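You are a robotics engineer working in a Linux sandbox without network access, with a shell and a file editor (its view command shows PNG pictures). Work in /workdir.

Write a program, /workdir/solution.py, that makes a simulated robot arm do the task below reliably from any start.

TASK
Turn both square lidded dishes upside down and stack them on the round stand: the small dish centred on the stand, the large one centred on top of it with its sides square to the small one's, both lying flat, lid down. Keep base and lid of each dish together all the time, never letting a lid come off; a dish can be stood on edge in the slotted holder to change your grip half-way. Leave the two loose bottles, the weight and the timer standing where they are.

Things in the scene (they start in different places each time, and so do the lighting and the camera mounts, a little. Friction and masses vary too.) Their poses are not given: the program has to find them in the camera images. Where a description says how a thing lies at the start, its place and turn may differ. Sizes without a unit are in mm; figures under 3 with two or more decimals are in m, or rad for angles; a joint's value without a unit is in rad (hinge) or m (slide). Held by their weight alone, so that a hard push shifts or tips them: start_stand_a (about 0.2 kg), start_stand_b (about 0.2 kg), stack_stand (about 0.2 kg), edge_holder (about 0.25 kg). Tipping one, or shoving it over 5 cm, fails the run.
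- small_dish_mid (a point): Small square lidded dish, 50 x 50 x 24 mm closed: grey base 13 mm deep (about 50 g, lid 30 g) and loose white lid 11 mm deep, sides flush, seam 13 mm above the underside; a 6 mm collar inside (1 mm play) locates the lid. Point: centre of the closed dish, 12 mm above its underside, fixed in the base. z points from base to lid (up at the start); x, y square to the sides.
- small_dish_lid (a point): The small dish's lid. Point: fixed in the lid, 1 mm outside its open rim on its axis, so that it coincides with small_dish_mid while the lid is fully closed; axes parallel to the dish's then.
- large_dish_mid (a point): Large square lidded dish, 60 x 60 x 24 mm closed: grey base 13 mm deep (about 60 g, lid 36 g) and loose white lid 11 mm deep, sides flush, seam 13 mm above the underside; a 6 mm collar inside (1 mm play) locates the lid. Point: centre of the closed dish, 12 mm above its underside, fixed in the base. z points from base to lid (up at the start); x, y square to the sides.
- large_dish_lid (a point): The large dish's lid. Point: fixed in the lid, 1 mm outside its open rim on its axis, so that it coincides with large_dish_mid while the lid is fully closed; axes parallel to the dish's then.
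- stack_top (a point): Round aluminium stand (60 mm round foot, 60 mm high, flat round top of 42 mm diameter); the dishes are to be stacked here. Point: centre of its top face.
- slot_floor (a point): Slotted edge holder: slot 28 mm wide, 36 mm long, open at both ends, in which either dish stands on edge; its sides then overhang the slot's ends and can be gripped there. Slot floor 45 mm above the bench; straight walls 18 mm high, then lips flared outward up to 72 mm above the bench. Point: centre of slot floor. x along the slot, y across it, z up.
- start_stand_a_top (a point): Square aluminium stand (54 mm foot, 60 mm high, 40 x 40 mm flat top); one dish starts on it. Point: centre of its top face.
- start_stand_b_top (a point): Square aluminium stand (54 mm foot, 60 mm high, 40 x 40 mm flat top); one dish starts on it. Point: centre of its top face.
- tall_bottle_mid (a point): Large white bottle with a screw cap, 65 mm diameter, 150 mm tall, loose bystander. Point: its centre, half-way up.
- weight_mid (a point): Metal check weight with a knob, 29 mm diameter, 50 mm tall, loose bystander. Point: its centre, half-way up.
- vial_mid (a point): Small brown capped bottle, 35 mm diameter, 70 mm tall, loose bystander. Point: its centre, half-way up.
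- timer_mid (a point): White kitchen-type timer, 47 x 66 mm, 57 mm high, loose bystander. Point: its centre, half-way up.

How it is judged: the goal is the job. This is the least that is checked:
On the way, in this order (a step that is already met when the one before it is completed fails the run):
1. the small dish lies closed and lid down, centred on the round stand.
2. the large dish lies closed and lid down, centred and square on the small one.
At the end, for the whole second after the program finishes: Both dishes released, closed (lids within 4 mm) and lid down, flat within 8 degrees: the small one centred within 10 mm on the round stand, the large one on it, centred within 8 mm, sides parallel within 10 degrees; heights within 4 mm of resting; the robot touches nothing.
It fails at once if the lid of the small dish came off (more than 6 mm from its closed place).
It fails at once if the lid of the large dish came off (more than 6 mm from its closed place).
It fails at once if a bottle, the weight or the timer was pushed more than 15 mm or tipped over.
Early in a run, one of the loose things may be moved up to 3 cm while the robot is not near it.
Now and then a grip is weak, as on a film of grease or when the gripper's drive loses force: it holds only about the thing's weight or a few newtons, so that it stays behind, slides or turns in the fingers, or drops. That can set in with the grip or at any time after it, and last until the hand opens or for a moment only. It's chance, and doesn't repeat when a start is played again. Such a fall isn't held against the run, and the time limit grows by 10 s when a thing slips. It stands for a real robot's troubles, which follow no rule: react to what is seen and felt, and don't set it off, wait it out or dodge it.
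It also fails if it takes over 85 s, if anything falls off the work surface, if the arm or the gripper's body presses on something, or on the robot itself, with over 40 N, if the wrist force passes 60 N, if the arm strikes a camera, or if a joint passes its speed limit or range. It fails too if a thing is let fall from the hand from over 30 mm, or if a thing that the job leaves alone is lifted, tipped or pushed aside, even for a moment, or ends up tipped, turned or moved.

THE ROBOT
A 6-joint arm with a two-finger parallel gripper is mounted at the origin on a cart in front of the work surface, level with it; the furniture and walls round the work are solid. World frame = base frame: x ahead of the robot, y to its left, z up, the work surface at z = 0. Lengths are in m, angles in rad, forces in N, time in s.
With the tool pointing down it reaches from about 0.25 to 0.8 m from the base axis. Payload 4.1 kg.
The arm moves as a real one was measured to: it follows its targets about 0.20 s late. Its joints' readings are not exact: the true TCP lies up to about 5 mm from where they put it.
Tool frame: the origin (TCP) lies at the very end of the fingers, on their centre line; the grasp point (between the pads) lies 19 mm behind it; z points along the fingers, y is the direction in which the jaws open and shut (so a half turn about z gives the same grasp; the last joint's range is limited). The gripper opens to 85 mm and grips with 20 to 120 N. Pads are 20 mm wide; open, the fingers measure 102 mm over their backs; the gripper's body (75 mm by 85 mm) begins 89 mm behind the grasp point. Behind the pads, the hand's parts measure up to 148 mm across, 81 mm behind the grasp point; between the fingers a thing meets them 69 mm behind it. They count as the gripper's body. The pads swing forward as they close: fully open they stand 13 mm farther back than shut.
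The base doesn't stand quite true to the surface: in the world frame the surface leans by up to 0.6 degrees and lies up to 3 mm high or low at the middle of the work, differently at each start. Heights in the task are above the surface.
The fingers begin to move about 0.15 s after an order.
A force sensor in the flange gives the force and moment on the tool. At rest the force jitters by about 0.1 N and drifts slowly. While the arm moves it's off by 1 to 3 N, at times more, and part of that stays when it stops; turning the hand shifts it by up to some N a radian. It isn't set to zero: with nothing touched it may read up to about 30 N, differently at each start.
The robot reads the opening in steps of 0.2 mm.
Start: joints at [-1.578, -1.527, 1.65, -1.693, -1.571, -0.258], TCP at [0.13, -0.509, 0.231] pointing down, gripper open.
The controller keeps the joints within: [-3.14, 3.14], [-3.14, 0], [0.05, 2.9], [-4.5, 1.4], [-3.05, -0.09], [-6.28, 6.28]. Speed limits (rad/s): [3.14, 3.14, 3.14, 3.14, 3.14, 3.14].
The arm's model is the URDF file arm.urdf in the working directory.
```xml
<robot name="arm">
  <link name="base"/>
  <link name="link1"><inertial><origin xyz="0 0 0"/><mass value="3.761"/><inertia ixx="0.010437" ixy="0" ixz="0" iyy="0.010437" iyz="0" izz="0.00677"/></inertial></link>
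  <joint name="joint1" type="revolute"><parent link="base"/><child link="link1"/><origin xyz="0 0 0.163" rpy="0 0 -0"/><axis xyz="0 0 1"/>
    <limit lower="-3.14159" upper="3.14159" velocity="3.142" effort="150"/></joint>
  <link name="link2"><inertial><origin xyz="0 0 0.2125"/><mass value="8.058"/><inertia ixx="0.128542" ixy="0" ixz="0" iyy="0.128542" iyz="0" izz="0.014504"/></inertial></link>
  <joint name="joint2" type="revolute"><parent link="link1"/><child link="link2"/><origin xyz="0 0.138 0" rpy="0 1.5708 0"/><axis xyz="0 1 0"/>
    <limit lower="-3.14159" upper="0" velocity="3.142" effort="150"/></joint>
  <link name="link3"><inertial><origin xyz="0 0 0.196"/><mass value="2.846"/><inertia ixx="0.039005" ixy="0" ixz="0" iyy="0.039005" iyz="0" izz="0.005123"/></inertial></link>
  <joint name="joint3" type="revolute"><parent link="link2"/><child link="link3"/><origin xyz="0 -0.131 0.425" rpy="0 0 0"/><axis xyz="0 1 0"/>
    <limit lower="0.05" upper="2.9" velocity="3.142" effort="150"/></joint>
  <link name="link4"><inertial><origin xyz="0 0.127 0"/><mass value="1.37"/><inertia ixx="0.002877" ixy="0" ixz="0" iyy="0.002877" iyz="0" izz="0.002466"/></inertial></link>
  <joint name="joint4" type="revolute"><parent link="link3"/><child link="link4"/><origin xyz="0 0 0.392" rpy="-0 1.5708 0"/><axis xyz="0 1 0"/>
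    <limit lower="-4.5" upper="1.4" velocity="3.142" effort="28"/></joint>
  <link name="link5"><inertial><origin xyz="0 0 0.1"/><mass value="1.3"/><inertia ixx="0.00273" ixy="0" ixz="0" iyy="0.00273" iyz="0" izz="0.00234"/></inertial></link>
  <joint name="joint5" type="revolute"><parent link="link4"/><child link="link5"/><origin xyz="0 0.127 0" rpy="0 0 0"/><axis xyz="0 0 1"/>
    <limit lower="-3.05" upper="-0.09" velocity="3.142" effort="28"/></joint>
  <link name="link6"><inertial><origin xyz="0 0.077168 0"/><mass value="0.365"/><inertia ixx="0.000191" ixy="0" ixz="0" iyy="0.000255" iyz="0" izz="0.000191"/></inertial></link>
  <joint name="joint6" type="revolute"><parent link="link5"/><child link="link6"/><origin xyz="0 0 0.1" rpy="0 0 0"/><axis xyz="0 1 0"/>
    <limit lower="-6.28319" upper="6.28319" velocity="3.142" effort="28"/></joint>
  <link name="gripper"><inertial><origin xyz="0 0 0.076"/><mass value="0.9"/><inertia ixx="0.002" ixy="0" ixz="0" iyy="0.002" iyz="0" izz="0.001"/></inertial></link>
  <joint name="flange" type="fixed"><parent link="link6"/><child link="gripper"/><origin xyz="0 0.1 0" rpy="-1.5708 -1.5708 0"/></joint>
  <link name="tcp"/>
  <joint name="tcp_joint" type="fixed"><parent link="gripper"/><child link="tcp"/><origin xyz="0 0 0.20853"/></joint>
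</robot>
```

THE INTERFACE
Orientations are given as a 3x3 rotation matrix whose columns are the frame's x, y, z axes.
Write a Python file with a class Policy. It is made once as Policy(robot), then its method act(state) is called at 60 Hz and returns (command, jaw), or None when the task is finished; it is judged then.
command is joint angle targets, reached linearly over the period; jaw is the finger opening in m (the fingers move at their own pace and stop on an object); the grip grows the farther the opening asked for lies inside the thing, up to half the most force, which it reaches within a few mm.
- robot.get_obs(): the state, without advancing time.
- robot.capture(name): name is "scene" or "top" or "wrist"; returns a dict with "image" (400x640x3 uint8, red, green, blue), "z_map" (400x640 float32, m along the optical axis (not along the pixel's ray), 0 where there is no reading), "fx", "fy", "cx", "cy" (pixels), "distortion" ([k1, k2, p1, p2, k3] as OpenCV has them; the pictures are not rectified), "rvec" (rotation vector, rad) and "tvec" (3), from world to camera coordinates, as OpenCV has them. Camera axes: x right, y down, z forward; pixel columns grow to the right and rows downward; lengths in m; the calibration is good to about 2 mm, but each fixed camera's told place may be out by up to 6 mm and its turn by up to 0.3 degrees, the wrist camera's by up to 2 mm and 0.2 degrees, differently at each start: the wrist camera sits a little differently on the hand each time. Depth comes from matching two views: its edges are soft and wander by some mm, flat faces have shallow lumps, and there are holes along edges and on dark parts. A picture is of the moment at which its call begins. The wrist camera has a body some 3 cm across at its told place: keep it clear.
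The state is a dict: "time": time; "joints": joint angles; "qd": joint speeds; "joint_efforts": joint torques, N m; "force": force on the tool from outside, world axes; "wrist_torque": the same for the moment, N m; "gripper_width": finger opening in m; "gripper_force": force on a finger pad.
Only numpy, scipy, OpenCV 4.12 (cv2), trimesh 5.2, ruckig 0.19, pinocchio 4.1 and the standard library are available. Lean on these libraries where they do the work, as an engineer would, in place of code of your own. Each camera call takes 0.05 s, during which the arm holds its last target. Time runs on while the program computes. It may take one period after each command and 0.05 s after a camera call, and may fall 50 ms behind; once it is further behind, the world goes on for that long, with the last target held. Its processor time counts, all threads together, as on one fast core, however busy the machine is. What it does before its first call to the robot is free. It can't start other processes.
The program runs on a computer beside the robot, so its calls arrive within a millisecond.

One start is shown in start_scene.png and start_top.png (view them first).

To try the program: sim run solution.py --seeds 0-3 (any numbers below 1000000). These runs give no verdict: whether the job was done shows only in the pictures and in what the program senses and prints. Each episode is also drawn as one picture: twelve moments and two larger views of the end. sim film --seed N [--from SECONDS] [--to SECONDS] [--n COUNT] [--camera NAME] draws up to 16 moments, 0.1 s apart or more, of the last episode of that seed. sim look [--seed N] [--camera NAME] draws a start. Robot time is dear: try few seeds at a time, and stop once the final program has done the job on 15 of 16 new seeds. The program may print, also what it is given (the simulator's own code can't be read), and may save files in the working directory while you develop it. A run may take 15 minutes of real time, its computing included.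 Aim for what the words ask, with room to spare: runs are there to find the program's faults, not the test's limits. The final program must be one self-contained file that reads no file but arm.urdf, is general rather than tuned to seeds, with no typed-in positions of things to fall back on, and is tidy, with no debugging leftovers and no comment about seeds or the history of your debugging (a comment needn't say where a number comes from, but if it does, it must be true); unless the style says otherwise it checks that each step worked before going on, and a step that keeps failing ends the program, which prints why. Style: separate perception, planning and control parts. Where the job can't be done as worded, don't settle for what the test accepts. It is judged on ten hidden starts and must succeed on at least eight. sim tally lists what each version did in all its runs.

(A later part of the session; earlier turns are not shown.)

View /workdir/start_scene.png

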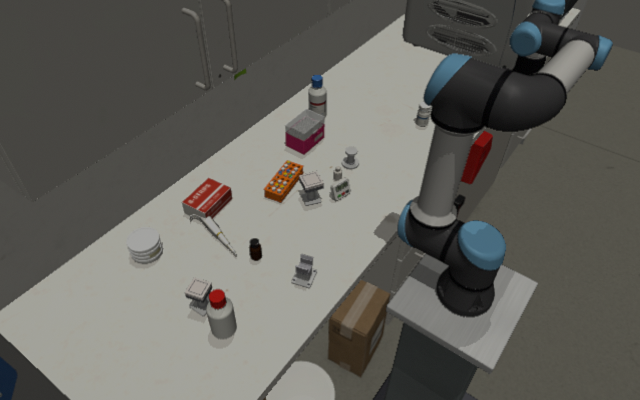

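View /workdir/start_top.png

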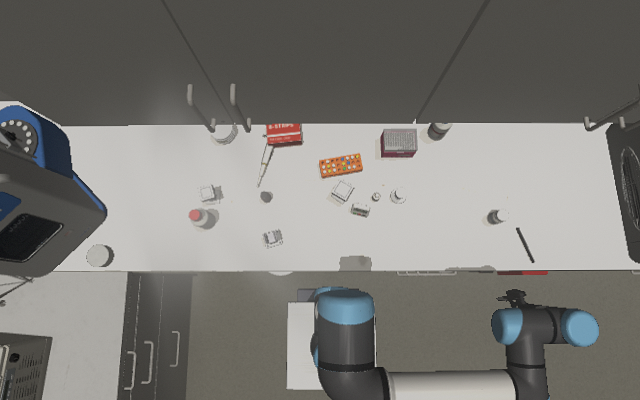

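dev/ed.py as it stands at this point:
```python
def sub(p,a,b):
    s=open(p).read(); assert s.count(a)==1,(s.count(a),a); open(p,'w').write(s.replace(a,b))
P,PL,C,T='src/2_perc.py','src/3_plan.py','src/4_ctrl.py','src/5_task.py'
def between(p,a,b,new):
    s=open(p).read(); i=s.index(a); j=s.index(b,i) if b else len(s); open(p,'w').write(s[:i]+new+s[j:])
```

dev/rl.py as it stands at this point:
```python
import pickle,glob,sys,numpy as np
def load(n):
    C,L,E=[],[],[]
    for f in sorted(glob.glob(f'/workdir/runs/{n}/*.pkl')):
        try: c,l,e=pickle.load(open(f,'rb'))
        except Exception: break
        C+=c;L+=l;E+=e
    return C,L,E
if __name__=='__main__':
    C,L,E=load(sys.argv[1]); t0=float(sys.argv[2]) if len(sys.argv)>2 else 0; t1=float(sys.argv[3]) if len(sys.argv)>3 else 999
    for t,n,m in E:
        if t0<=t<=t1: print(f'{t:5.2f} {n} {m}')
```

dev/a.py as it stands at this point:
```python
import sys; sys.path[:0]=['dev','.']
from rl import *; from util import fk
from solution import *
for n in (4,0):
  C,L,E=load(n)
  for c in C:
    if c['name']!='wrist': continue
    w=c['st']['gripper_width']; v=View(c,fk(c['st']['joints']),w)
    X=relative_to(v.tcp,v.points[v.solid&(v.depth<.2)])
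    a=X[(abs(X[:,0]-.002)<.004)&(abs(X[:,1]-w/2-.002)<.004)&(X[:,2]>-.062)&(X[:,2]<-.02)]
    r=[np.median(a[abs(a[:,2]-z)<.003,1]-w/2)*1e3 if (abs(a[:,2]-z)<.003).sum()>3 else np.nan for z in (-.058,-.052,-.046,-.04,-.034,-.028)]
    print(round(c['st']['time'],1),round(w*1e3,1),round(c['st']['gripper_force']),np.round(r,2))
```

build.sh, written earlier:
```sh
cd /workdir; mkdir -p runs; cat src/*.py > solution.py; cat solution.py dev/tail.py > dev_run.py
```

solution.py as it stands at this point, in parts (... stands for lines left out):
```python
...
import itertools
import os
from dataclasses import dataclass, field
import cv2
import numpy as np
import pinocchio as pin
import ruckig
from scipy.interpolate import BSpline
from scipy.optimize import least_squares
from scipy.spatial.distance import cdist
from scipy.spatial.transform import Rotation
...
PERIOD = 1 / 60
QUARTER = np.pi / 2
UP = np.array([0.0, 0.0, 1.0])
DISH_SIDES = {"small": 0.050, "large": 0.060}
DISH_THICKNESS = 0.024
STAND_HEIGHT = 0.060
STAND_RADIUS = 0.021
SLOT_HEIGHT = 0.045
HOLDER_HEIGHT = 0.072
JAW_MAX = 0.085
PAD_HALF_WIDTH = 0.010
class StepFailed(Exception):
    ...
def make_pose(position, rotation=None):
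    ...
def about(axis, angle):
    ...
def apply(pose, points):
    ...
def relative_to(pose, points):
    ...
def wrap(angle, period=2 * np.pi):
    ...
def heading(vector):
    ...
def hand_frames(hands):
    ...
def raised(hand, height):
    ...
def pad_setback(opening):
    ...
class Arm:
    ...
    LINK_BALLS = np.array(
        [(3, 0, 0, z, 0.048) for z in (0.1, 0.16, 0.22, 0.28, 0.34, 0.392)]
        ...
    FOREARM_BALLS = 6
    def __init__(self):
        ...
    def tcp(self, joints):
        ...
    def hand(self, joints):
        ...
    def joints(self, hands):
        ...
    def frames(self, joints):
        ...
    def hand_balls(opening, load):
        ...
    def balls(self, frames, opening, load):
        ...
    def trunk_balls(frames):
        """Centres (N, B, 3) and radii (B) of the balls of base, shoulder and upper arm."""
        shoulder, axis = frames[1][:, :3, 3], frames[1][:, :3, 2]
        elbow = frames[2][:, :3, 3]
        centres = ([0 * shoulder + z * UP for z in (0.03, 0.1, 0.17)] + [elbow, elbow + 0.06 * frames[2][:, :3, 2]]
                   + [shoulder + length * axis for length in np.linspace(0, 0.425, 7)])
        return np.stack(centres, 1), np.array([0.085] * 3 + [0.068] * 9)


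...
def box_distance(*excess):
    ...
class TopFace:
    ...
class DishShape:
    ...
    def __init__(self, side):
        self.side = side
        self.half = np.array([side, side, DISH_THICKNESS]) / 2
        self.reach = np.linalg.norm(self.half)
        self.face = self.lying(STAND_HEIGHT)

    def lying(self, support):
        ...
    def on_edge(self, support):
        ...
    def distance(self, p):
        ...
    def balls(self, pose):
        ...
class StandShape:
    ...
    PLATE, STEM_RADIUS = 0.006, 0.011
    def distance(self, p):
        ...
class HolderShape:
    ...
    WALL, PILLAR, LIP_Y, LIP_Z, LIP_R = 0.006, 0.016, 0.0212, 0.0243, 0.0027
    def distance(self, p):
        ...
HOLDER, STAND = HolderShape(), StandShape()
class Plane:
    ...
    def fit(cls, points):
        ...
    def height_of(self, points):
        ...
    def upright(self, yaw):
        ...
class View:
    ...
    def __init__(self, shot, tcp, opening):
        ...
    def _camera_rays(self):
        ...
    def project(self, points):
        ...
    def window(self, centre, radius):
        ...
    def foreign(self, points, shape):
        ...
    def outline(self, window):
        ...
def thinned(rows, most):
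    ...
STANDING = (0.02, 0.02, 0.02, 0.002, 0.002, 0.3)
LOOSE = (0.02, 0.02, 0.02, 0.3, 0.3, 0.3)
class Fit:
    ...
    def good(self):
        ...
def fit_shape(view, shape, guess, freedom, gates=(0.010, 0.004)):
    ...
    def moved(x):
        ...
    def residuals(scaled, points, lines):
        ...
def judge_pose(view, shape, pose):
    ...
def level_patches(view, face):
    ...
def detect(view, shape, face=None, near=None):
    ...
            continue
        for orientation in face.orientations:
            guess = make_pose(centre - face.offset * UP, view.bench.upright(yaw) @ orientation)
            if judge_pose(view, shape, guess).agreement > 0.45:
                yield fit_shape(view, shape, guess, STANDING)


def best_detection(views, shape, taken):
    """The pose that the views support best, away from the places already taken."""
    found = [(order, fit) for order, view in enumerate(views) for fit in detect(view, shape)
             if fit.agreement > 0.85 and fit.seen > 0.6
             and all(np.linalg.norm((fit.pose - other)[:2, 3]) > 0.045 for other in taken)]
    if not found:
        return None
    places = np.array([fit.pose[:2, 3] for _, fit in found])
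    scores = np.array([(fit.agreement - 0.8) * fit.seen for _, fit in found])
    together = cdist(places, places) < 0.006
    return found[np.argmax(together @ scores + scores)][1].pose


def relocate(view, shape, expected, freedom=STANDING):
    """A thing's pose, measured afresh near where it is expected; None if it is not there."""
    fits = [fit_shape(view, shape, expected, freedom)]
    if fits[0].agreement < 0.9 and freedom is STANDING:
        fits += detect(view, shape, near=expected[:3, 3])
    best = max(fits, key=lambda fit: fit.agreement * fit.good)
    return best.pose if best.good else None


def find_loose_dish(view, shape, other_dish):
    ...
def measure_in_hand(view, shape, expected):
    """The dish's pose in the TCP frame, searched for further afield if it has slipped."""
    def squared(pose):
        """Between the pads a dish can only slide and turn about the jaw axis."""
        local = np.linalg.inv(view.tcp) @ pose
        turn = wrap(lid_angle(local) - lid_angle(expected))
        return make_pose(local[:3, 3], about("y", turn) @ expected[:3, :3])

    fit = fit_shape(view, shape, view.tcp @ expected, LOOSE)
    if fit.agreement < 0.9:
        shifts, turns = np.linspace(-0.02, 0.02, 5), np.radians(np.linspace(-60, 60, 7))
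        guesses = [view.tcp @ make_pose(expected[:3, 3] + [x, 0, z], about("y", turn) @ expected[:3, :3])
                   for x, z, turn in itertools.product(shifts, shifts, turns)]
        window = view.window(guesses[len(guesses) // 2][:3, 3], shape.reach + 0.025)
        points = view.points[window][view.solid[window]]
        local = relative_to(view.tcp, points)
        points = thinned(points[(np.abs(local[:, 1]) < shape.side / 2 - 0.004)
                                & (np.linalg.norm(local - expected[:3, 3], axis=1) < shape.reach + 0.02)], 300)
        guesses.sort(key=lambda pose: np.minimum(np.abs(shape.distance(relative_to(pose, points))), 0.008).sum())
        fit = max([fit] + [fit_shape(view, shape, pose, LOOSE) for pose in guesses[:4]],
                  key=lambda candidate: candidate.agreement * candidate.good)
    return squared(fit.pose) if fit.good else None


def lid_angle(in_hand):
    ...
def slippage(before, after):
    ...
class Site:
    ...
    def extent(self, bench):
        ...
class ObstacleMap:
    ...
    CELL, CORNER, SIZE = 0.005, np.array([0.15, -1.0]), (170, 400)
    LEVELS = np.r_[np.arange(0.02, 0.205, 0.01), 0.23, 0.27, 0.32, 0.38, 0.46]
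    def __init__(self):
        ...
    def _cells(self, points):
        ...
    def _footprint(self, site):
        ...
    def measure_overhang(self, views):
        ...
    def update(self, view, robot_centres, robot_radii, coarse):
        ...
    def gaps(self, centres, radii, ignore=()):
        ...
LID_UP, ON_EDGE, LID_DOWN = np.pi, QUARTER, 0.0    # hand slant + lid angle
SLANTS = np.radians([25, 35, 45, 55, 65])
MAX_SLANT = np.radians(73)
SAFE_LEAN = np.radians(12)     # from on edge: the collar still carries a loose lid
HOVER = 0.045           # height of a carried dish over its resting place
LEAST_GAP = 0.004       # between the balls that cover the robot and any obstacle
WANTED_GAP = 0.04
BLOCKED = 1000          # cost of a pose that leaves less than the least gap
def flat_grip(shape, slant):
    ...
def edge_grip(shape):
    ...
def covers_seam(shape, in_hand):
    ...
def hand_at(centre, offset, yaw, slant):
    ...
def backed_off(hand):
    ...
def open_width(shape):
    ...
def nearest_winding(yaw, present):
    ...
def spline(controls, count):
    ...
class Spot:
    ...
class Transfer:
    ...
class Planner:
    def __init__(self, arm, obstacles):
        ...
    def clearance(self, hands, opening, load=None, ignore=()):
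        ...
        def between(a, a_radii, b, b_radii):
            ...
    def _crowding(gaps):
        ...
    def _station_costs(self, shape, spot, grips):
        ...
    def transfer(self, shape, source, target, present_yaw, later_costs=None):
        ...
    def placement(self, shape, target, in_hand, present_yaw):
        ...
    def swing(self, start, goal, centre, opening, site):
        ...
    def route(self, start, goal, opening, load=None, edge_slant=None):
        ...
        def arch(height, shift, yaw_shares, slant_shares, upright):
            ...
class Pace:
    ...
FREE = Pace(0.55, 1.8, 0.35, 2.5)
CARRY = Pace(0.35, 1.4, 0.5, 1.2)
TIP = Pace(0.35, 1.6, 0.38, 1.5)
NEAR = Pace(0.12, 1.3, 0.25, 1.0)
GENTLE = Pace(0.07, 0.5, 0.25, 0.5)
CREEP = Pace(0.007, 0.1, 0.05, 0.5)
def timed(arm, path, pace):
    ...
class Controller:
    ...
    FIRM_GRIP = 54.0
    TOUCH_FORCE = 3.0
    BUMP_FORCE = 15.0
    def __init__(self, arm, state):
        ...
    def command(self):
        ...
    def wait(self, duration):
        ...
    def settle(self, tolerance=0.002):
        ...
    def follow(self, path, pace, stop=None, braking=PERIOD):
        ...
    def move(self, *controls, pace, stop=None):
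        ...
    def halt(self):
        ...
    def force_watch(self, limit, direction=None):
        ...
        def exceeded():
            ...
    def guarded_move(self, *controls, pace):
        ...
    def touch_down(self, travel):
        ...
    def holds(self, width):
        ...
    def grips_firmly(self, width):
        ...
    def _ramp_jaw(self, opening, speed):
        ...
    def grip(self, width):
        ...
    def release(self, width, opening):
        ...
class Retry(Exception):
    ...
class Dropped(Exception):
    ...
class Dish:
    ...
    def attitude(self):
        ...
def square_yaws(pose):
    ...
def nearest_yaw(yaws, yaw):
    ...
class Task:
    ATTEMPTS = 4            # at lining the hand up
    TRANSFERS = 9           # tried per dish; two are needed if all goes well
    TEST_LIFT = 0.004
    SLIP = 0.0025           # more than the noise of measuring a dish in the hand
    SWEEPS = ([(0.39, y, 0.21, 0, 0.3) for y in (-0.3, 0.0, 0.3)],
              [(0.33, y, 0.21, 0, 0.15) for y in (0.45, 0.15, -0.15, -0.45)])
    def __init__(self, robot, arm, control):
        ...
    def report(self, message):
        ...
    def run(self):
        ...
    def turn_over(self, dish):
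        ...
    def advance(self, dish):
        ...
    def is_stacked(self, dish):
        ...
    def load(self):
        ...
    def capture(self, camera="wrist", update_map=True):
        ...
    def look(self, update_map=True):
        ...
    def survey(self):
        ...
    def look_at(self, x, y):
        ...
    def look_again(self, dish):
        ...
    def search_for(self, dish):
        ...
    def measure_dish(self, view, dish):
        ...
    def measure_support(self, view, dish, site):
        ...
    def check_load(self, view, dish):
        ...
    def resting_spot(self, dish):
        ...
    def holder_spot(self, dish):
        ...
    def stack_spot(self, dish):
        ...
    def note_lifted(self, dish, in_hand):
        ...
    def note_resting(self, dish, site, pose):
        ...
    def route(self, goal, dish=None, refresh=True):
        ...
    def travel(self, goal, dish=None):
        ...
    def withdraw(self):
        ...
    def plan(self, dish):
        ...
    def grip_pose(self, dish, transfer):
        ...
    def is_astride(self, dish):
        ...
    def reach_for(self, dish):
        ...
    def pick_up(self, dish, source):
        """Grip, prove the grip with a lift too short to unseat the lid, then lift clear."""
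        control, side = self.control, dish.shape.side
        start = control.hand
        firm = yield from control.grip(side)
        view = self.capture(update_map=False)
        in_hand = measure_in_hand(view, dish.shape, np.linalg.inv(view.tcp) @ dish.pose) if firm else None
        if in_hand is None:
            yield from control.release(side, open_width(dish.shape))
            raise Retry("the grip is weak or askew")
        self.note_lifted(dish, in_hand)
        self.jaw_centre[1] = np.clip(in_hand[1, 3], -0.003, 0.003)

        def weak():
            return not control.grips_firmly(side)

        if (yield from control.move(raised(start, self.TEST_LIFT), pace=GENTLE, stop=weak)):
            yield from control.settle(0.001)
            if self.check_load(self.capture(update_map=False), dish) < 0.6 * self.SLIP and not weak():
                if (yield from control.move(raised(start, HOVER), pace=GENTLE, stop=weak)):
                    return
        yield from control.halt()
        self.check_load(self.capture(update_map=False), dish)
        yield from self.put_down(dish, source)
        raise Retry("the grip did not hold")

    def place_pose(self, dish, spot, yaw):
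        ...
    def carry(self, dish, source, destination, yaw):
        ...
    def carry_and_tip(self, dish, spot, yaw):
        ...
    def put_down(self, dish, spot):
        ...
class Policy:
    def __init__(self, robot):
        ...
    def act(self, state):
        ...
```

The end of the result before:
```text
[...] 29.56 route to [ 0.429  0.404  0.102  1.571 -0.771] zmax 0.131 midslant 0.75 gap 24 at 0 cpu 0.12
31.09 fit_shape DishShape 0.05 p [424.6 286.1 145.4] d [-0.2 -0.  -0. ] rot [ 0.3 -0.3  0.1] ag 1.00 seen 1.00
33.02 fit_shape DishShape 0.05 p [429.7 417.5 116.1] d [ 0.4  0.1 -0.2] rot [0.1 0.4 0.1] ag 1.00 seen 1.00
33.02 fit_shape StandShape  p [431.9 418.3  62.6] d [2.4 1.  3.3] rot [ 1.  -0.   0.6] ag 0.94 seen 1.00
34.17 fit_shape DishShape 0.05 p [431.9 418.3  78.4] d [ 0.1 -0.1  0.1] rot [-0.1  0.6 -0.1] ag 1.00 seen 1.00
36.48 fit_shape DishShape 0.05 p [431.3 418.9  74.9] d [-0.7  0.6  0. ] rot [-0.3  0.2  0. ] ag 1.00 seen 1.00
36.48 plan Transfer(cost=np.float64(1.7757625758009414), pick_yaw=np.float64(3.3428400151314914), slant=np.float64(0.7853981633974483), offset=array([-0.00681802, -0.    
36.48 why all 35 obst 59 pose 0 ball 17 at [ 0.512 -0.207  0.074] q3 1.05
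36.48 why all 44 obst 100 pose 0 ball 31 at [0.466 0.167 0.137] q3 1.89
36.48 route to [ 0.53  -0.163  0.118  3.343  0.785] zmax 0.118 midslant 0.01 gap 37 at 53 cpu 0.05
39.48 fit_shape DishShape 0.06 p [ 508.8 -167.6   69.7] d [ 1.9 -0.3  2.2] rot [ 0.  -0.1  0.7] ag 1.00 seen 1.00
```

```bash
cd /workdir; python3 - <<'E'
import sys; sys.path.insert(0,'dev')
from ed import *
between(P,"def best_detection","def relocate",'''def best_detection(views, shape, taken):
    """The pose that the views support best, away from the places already taken."""
    fits = [fit for view in views for fit in detect(view, shape)
            if fit.agreement > 0.85 and fit.seen > 0.6
            and all(np.linalg.norm((fit.pose - other)[:2, 3]) > 0.045 for other in taken)]
    if not fits:
        return None
    places = np.array([fit.pose[:2, 3] for fit in fits])
    scores = np.array([(fit.agreement - 0.8) * fit.seen for fit in fits])
    apart = cdist(places, places)
    best = np.argmax((apart < 0.006) @ scores + scores)
    latest = np.flatnonzero(apart[best] < 0.04)[-1]     # it may have been moved between views
    return fits[latest if apart[best, latest] > 0.008 else best].pose


''')
s=open('dev_c.py').read(); s=s[s.index('_adv=Task.advance'):s.index('_sv=Task.survey')]
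s=s.replace("        _done.append(1)\n","").replace("        best=None\n","        best=None; _done.append(1)\n"); open('dev/bench.py','w').write(s)
E
sh dev/build.sh; cat dev_run.py dev/bench.py > dev_c.py; sim run dev_c.py --seeds 8;  python3 dev/rl.py 12 10 32| grep -v measure_in | cut -c1-170
```

```text
seed 8: ran (65.69 s, 1.56 s of it while the program computed)
  peaks (forces smoothed over 0.04 s; joint_speed as a share of its limit): {'wrist_N': 15.32, 'joint_speed': 0.55}
  printed:
    log 12
     16.2 s  small dish: TEST on bench
     23.3 s  small dish: the grip is weak or askew
     41.6 s  small dish on the stack: 0.7 mm off centre, +0.0 mm in height, tilt 0.9 deg, twist +0.0 deg
     55.5 s  large dish: the grip is weak or askew
     64.3 s  large dish on the stack: 0.7 mm off centre, +0.0 mm in height, tilt 0.7 deg, twist -0.6 deg
     64.3 s  both dishes are stacked
seed 8 drawn, picture: /workdir/pics/film_20_8.png
1 run
10.68 route to [ 0.41  -0.091  0.051  0.686  0.787] zmax 0.111 midslant 0.79 gap 49 at 23 cpu 0.08
14.22 fit_shape DishShape 0.05 p [ 400.1 -100.1   14.1] d [ 0.2 -0.1  0. ] rot [-0.1 -0.2  0.1] ag 1.00 seen 0.99
17.73 route to [ 0.23  -0.266  0.19   0.     0.55 ] zmax 0.190 midslant 0.67 gap 76 at 0 cpu 0.06
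19.18 fit_shape DishShape 0.05 p [402.1 -99.9  12. ] d [1.3 0.3 0. ] rot [-0.1  0.   0. ] ag 1.00 seen 1.00
19.18 plan Transfer(cost=np.float64(2.3013510964124055), pick_yaw=np.float64(0.6911593688512722), slant=np.float64(0.9599310885968813), offset=array([-0.00631382, -0.    
19.18 why all 26 obst 26 pose 0 ball 8 at [ 0.188 -0.15   0.243] q3 2.50
19.18 why all 63 obst 79 pose 0 ball 26 at [0.473 0.031 0.077] q3 1.75
19.18 route to [ 0.379 -0.119  0.058  0.691  0.96 ] zmax 0.190 midslant 0.76 gap 61 at 34 cpu 0.06
20.86 fit_shape DishShape 0.05 p [ 400.2 -100.9   11.2] d [-1.9 -1.  -0.8] rot [ 0.  -0.  -0.3] ag 1.00 seen 1.00
23.26 plan Transfer(cost=np.float64(2.1154317651502783), pick_yaw=np.float64(0.6859440095474884), slant=np.float64(0.9599310885968813), offset=array([-0.00631382, -0.    
23.26 why all 26 obst 26 pose 0 ball 8 at [ 0.186 -0.15   0.242] q3 2.50
23.26 why all 63 obst 79 pose 0 ball 26 at [0.473 0.031 0.077] q3 1.75
23.36 fit_shape DishShape 0.05 p [ 400.  -100.7   11.3] d [-0.2  0.1  0.2] rot [ 0.  -0.  -0.2] ag 1.00 seen 1.00
24.21 fit_shape DishShape 0.05 p [ 400.7 -100.2   11.4] d [0.6 0.5 0. ] rot [ 0.1 -0.3  0.1] ag 1.00 seen 0.99
24.82 fit_shape DishShape 0.05 p [ 400.4 -100.    14.7] d [-0.   0.1 -0.1] rot [ 0.   0.  -0.3] ag 1.00 seen 0.98
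25.74 route to [ 0.434  0.031  0.097  1.088 -0.62 ] zmax 0.143 midslant -0.58 gap 13 at 0 cpu 0.14
28.44 fit_shape DishShape 0.05 p [435.1  33.4 112.5] d [ 0.4 -0.2  0.2] rot [-0.2  0.2 -0.4] ag 1.00 seen 0.99
28.44 fit_shape HolderShape  p [434.   30.9  43.8] d [-0.  -3.1  1.9] rot [-0.1 -0.1  0.6] ag 1.00 seen 0.84
29.66 fit_shape DishShape 0.05 p [434.5  30.5  72.6] d [-0.1 -0.1  0.2] rot [-0.   0.4 -0.4] ag 1.00 seen 0.81
30.86 plan Transfer(cost=np.float64(0.13408226054822261), pick_yaw=np.float64(1.094080035788589), slant=np.float64(0.7853981633974483), offset=array([ 0.        ,  0.    
30.86 why all 49 obst 49 pose 0 ball 8 at [ 0.26  -0.07   0.308] q3 2.32
30.86 why all 40 obst 40 pose 0 ball 26 at [ 0.565 -0.065  0.076] q3 1.33
```

```bash
cd /workdir; cat > dev/a.py <<'E'
import sys; sys.path[:0]=['dev','.']
from rl import *
from solution import *
arm=Arm(); out=[]
for n in (12,9):
    C,L,E=load(n); M=ObstacleMap(); acc=0*M.heights
    for c in C:
        v=View(c,arm.tcp(c['st']['joints']),c['st']['gripper_width']); fr=arm.frames(np.array([c['st']['joints']]))
        a,r=arm.balls(fr,v.opening,np.array([[0,0,-.015,.045]])); b,s=arm.trunk_balls(fr); h=M.heights.copy()
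        M.update(v,np.r_[a[0],b[0]],np.r_[r,s],c['name']!='wrist'); acc=np.maximum(acc,M.heights)
        new=np.argwhere((M.heights>h+.05)&(M.centres[...,0]<.35)&(abs(M.centres[...,1])<.7))
        if len(new): print(n,c['name'],round(c['st']['time'],1),len(new),M.centres[tuple(new[0])],M.heights[tuple(new[0])], v.bench.coefficients.round(3))
    out.append(cv2.resize(cv2.applyColorMap((acc[::-1,::-1]/.2*255).clip(0,255).astype('u1'),cv2.COLORMAP_TURBO),None,fx=3,fy=3,interpolation=0))
cv2.imwrite('m.png',np.vstack(out))
E
python3 dev/a.py
```

View /workdir/m.png

```text
12 wrist 19.2 9 [ 0.1875 -0.0775] 0.2116866 [0.001 0.006 0.   ]
```

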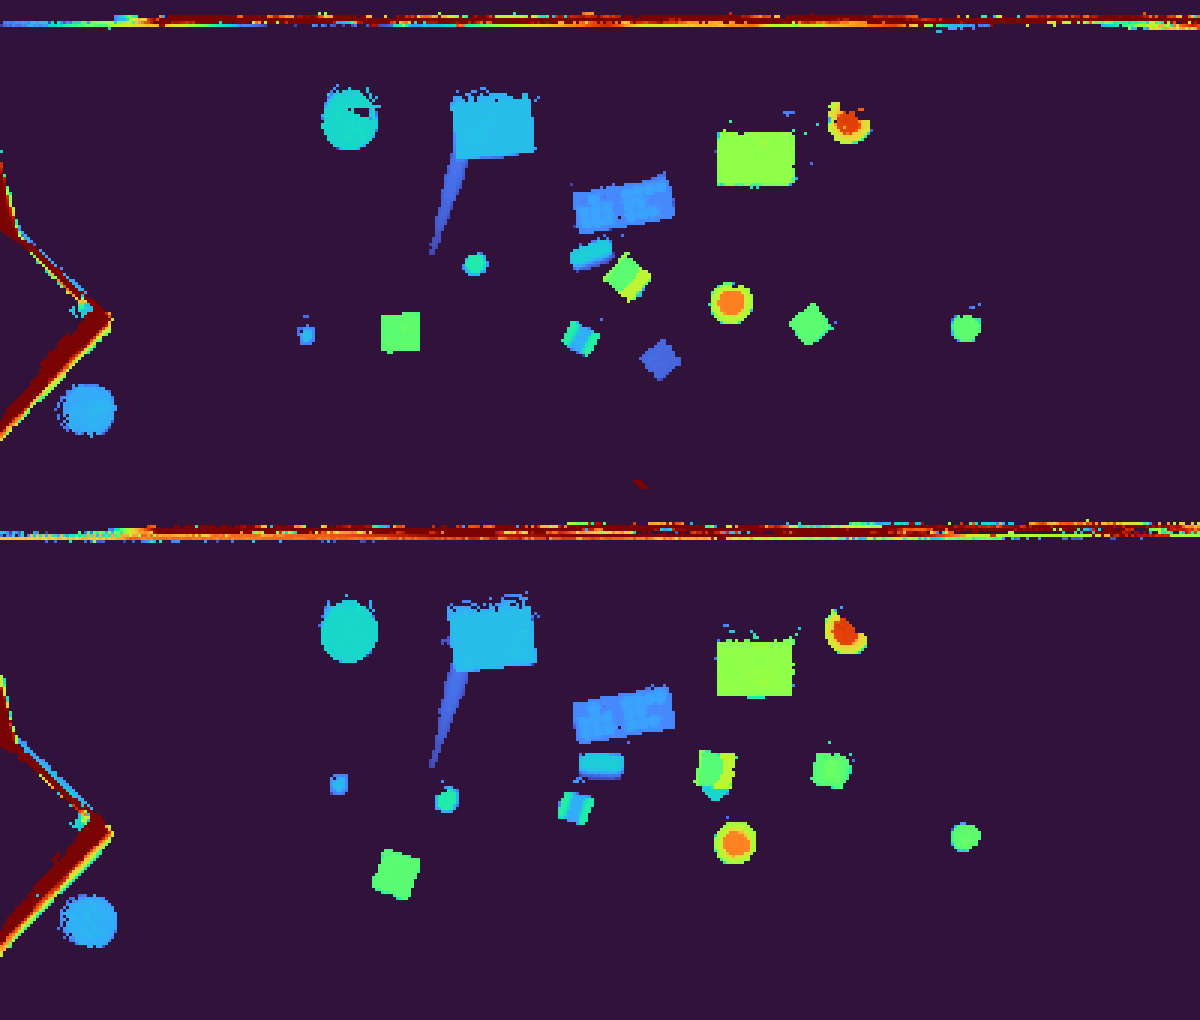

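```bash
cd /workdir; python3 - <<'E'
import sys; sys.path.insert(0,'dev')
from ed import *
between('src/1_arm.py','        shoulder, axis = frames[1]',None,'''        shoulder, outward, along = (frames[1][:, :3, column] for column in (3, 1, 2))
        base = [np.broadcast_to(z * UP, shoulder.shape) for z in (0.03, 0.1, 0.17)]
        upper_arm = [shoulder + length * along for length in np.linspace(0, 0.425, 7)]
        housings = [end + offset * outward for end in (upper_arm[0], upper_arm[-1]) for offset in (-0.07, 0.025)]
        centres = base + upper_arm + housings + [frames[2][:, :3, 3]]
        return np.stack(centres, 1), np.array([0.085] * len(base) + [0.068] * (len(centres) - len(base)))


''')
sub(T,'''        view = self.capture(update_map=False)
        in_hand = measure_in_hand(view, dish.shape, np.linalg.inv(view.tcp) @ dish.pose) if firm else None
''','''        view = self.capture(update_map=False)
        in_hand = measure_in_hand(view, dish.shape, np.linalg.inv(view.tcp) @ dish.pose) if firm else None
''')
sub(P,'''    def squared(pose):''','''    def constrained(pose):''')
sub(P,"return squared(fit.pose)","return constrained(fit.pose)")
sub(P,'''        self.half = np.array([side''','''        self.half = np.array([side''')
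E
sh dev/build.sh; wc solution.py; awk 'length>120' solution.py; python3 -m pyflakes solution.py 2>&1 | head; sed -n '/^class Task/,$p' solution.py | sed -n '215,400p'
```

```text
 1459  7983 70165 solution.py

    def note_resting(self, dish, site, pose):
        dish.pose, dish.site, dish.in_hand = pose, site, None
        site.dishes.append(dish)
        if site not in self.obstacles.sites:
            self.obstacles.sites.append(site)

    # ---- moving the empty hand ----

    def route(self, goal, dish=None, refresh=True):
        if refresh:
            for camera in ("top", "scene"):
                self.capture(camera)
        opening = max(self.control.jaw, self.control.state["gripper_width"])
        edge_slant = None if dish is None else wrap(ON_EDGE - lid_angle(dish.in_hand))
        return self.planner.route(self.control.hand, goal, opening, self.load(), edge_slant)

    def travel(self, goal, dish=None):
        """Go to a hand pose by a free path; with a dish, stop early if it is lost."""
        if dish is None:
            yield from self.control.follow(self.route(goal), FREE)
        else:
            yield from self.control.follow(self.route(goal, dish), CARRY, braking=0.3,
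                                           stop=lambda: not self.control.holds(dish.shape.side))

    def withdraw(self):
        yield from self.control.move(backed_off(self.control.hand), pace=NEAR)

    def plan(self, dish):
        """The next transfer for a dish, and the method that gives its destination."""
        source, present = self.resting_spot(dish), self.control.hand[3]
        destination, later = self.stack_spot, None
        if dish.attitude == LID_UP:
            destination, slot = self.holder_spot, self.holder_spot(dish)
            later = [self.planner.transfer(dish.shape, Spot(slot.site, slot.centre, ON_EDGE, [yaw]),
                                           self.stack_spot(dish), wrap(yaw)).cost for yaw in slot.yaws]
        return self.planner.transfer(dish.shape, source, destination(dish), present, later), destination

    def grip_pose(self, dish, transfer):
        yaw = nearest_yaw(self.resting_spot(dish).yaws, transfer.pick_yaw)
        return hand_at(dish.pose[:3, 3], transfer.offset + self.jaw_centre, yaw, transfer.slant)

    def is_astride(self, dish):
        """Whether the dish is between the fingers."""
        local = relative_to(hand_frames(self.control.hand), dish.pose[:3, 3])
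        return np.linalg.norm(local) < 0.06 and local[2] < 0.02

    def reach_for(self, dish):
        """Bring the open pads to either side of a dish."""
        control = self.control
        control.jaw = open_width(dish.shape)
        for _ in range(self.ATTEMPTS):
            transfer, destination = self.plan(dish)
            swing = None
            if self.is_astride(dish):
                if transfer.cost < BLOCKED:
                    swing = self.planner.swing(control.hand, self.grip_pose(dish, transfer), dish.pose[:3, 3],
                                               control.jaw, dish.site)
                if swing is None:
                    yield from self.withdraw()
            if transfer.cost >= BLOCKED:
                self.report(f"{dish.name} dish: no room for the hand, looking again")
                yield from self.look_again(dish)
                transfer, destination = self.plan(dish)
                if transfer.cost >= BLOCKED:
                    raise StepFailed(f"no room for the hand to move the {dish.name} dish")
            if swing is not None:
                yield from control.follow(swing, NEAR)
            else:
                yield from self.travel(backed_off(self.grip_pose(dish, transfer)))
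            shift = self.measure_dish((yield from self.look()), dish)
            grip = self.grip_pose(dish, transfer)
            if shift < 0.008 and self.planner.clearance(grip[None], control.jaw, ignore=[dish.site])[0] > LEAST_GAP:
                break
        else:
            raise StepFailed(f"cannot line up with the {dish.name} dish")
        way = [grip] if swing is not None else [backed_off(grip), grip]
        if not (yield from control.guarded_move(*way, pace=NEAR)):
            yield from self.withdraw()
            raise Retry("the hand bumped into something")
        yield from control.settle(0.006)
        return transfer, destination

    # ---- moving a dish ----

    def pick_up(self, dish, source):
        """Grip, prove the grip with a lift too short to unseat the lid, then lift clear."""
        control, side = self.control, dish.shape.side
        start = control.hand
        firm = yield from control.grip(side)
        view = self.capture(update_map=False)
        in_hand = measure_in_hand(view, dish.shape, np.linalg.inv(view.tcp) @ dish.pose) if firm else None
        if in_hand is None:
            yield from control.release(side, open_width(dish.shape))
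            raise Retry("the grip is weak or askew")
        self.note_lifted(dish, in_hand)
        self.jaw_centre[1] = np.clip(in_hand[1, 3], -0.003, 0.003)

        def weak():
            return not control.grips_firmly(side)

        if (yield from control.move(raised(start, self.TEST_LIFT), pace=GENTLE, stop=weak)):
            yield from control.settle(0.001)
            if self.check_load(self.capture(update_map=False), dish) < 0.6 * self.SLIP and not weak():
                if (yield from control.move(raised(start, HOVER), pace=GENTLE, stop=weak)):
                    return
        yield from control.halt()
        self.check_load(self.capture(update_map=False), dish)
        yield from self.put_down(dish, source)
        raise Retry("the grip did not hold")

    def place_pose(self, dish, spot, yaw):
        """The hand pose that rests the dish on the spot, with the suitable yaw nearest `yaw`."""
        return hand_at(spot.centre, dish.in_hand[:3, 3], nearest_yaw(spot.yaws, yaw),
                       wrap(spot.attitude - lid_angle(dish.in_hand)))

    def carry(self, dish, source, destination, yaw):
        """Bring the dish over its destination, until the camera finds the two lined up.
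        Returns False if it has to go back for a new grip."""
        control = self.control
        if source.attitude == ON_EDGE:
            if not (yield from self.carry_and_tip(dish, destination(dish), yaw)):
                return False
        else:
            yield from self.travel(raised(self.place_pose(dish, destination(dish), yaw), HOVER), dish)
        for _ in range(self.ATTEMPTS):
            view = yield from self.look()
            self.check_load(view, dish)
            seen = self.measure_support(view, dish, destination(dish).site)
            spot = destination(dish)
            place = self.place_pose(dish, spot, control.hand[3])
            error = np.abs(raised(place, HOVER) - control.hand)
            gap = self.planner.clearance(place[None], open_width(dish.shape), ignore=[spot.site])[0]
            if gap < LEAST_GAP or abs(place[4]) > MAX_SLANT:
                place = self.planner.placement(dish.shape, spot, dish.in_hand, control.hand[3])
                if place is None:
                    break
            elif seen and error[:2].max() < 0.012 and error[3:].max() < 0.1:
                return True
            yield from self.travel(raised(place, HOVER if seen else HOVER + 0.03), dish)
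        return False

    def carry_and_tip(self, dish, spot, yaw):
        """Carry a dish on edge, and tip it lid down only if the grip has proved sound: from
        then on nothing but the pads' friction holds the lid."""
        control, side = self.control, dish.shape.side
        for _ in range(self.ATTEMPTS):
            path = self.route(raised(self.place_pose(dish, spot, yaw), HOVER), dish)
            leaning = np.abs(wrap(path[:, 4] + lid_angle(dish.in_hand) - ON_EDGE)) > SAFE_LEAN / 2
            split = np.clip(np.argmax(leaning), 3, len(path) - 4)
            steady = yield from control.follow(path[:split + 1], CARRY, braking=0.3,
                                               stop=lambda: not control.grips_firmly(side))
            yield from control.settle(0.05)
            slip = self.check_load(self.capture(update_map=False), dish)
            # A slip that came with a passing dip in the drive's force is no sign of greasy pads.
            sound = slip < self.SLIP or not steady and slip < np.inf and covers_seam(dish.shape, dish.in_hand)
            if not (sound and control.grips_firmly(side)):
                return False
            if steady:
                yield from control.follow(path[split:], TIP, braking=0.3, stop=lambda: not control.holds(side))
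                return True
        return False

    def put_down(self, dish, spot):
        """Lower the dish onto the spot from straight above it, and let go."""
        control = self.control
        for _ in range(self.ATTEMPTS):
            place = self.place_pose(dish, spot, control.hand[3])
            height = control.hand[2] - place[2]
            way = [raised(place, share * height) for share in (1, 0.7) if height > 0.015]
            reached = yield from control.guarded_move(*way, raised(place, np.clip(height, 0, 0.003)), pace=GENTLE)
            slip = self.check_load((yield from self.look(update_map=False)), dish)
            if reached and not self.SLIP < slip < np.inf:
                break
            if not reached and slip < self.SLIP:
                self.report(f"{dish.name} dish: bumped on the way down")
                if control.hand[2] - place[2] < 0.004:
                    break
                yield from control.move(raised(place, HOVER), pace=GENTLE)
                if spot.site in (self.holder, self.stack) and spot.attitude != LID_UP:
                    self.measure_support((yield from self.look()), dish, spot.site)
                    spot = self.holder_spot(dish) if spot.site is self.holder else self.stack_spot(dish)
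        else:
            raise StepFailed(f"cannot put the {dish.name} dish down")
        height = control.hand[2] - self.place_pose(dish, spot, control.hand[3])[2]
        touched = height < 0.0007 or (yield from control.touch_down(height + 0.003))
```

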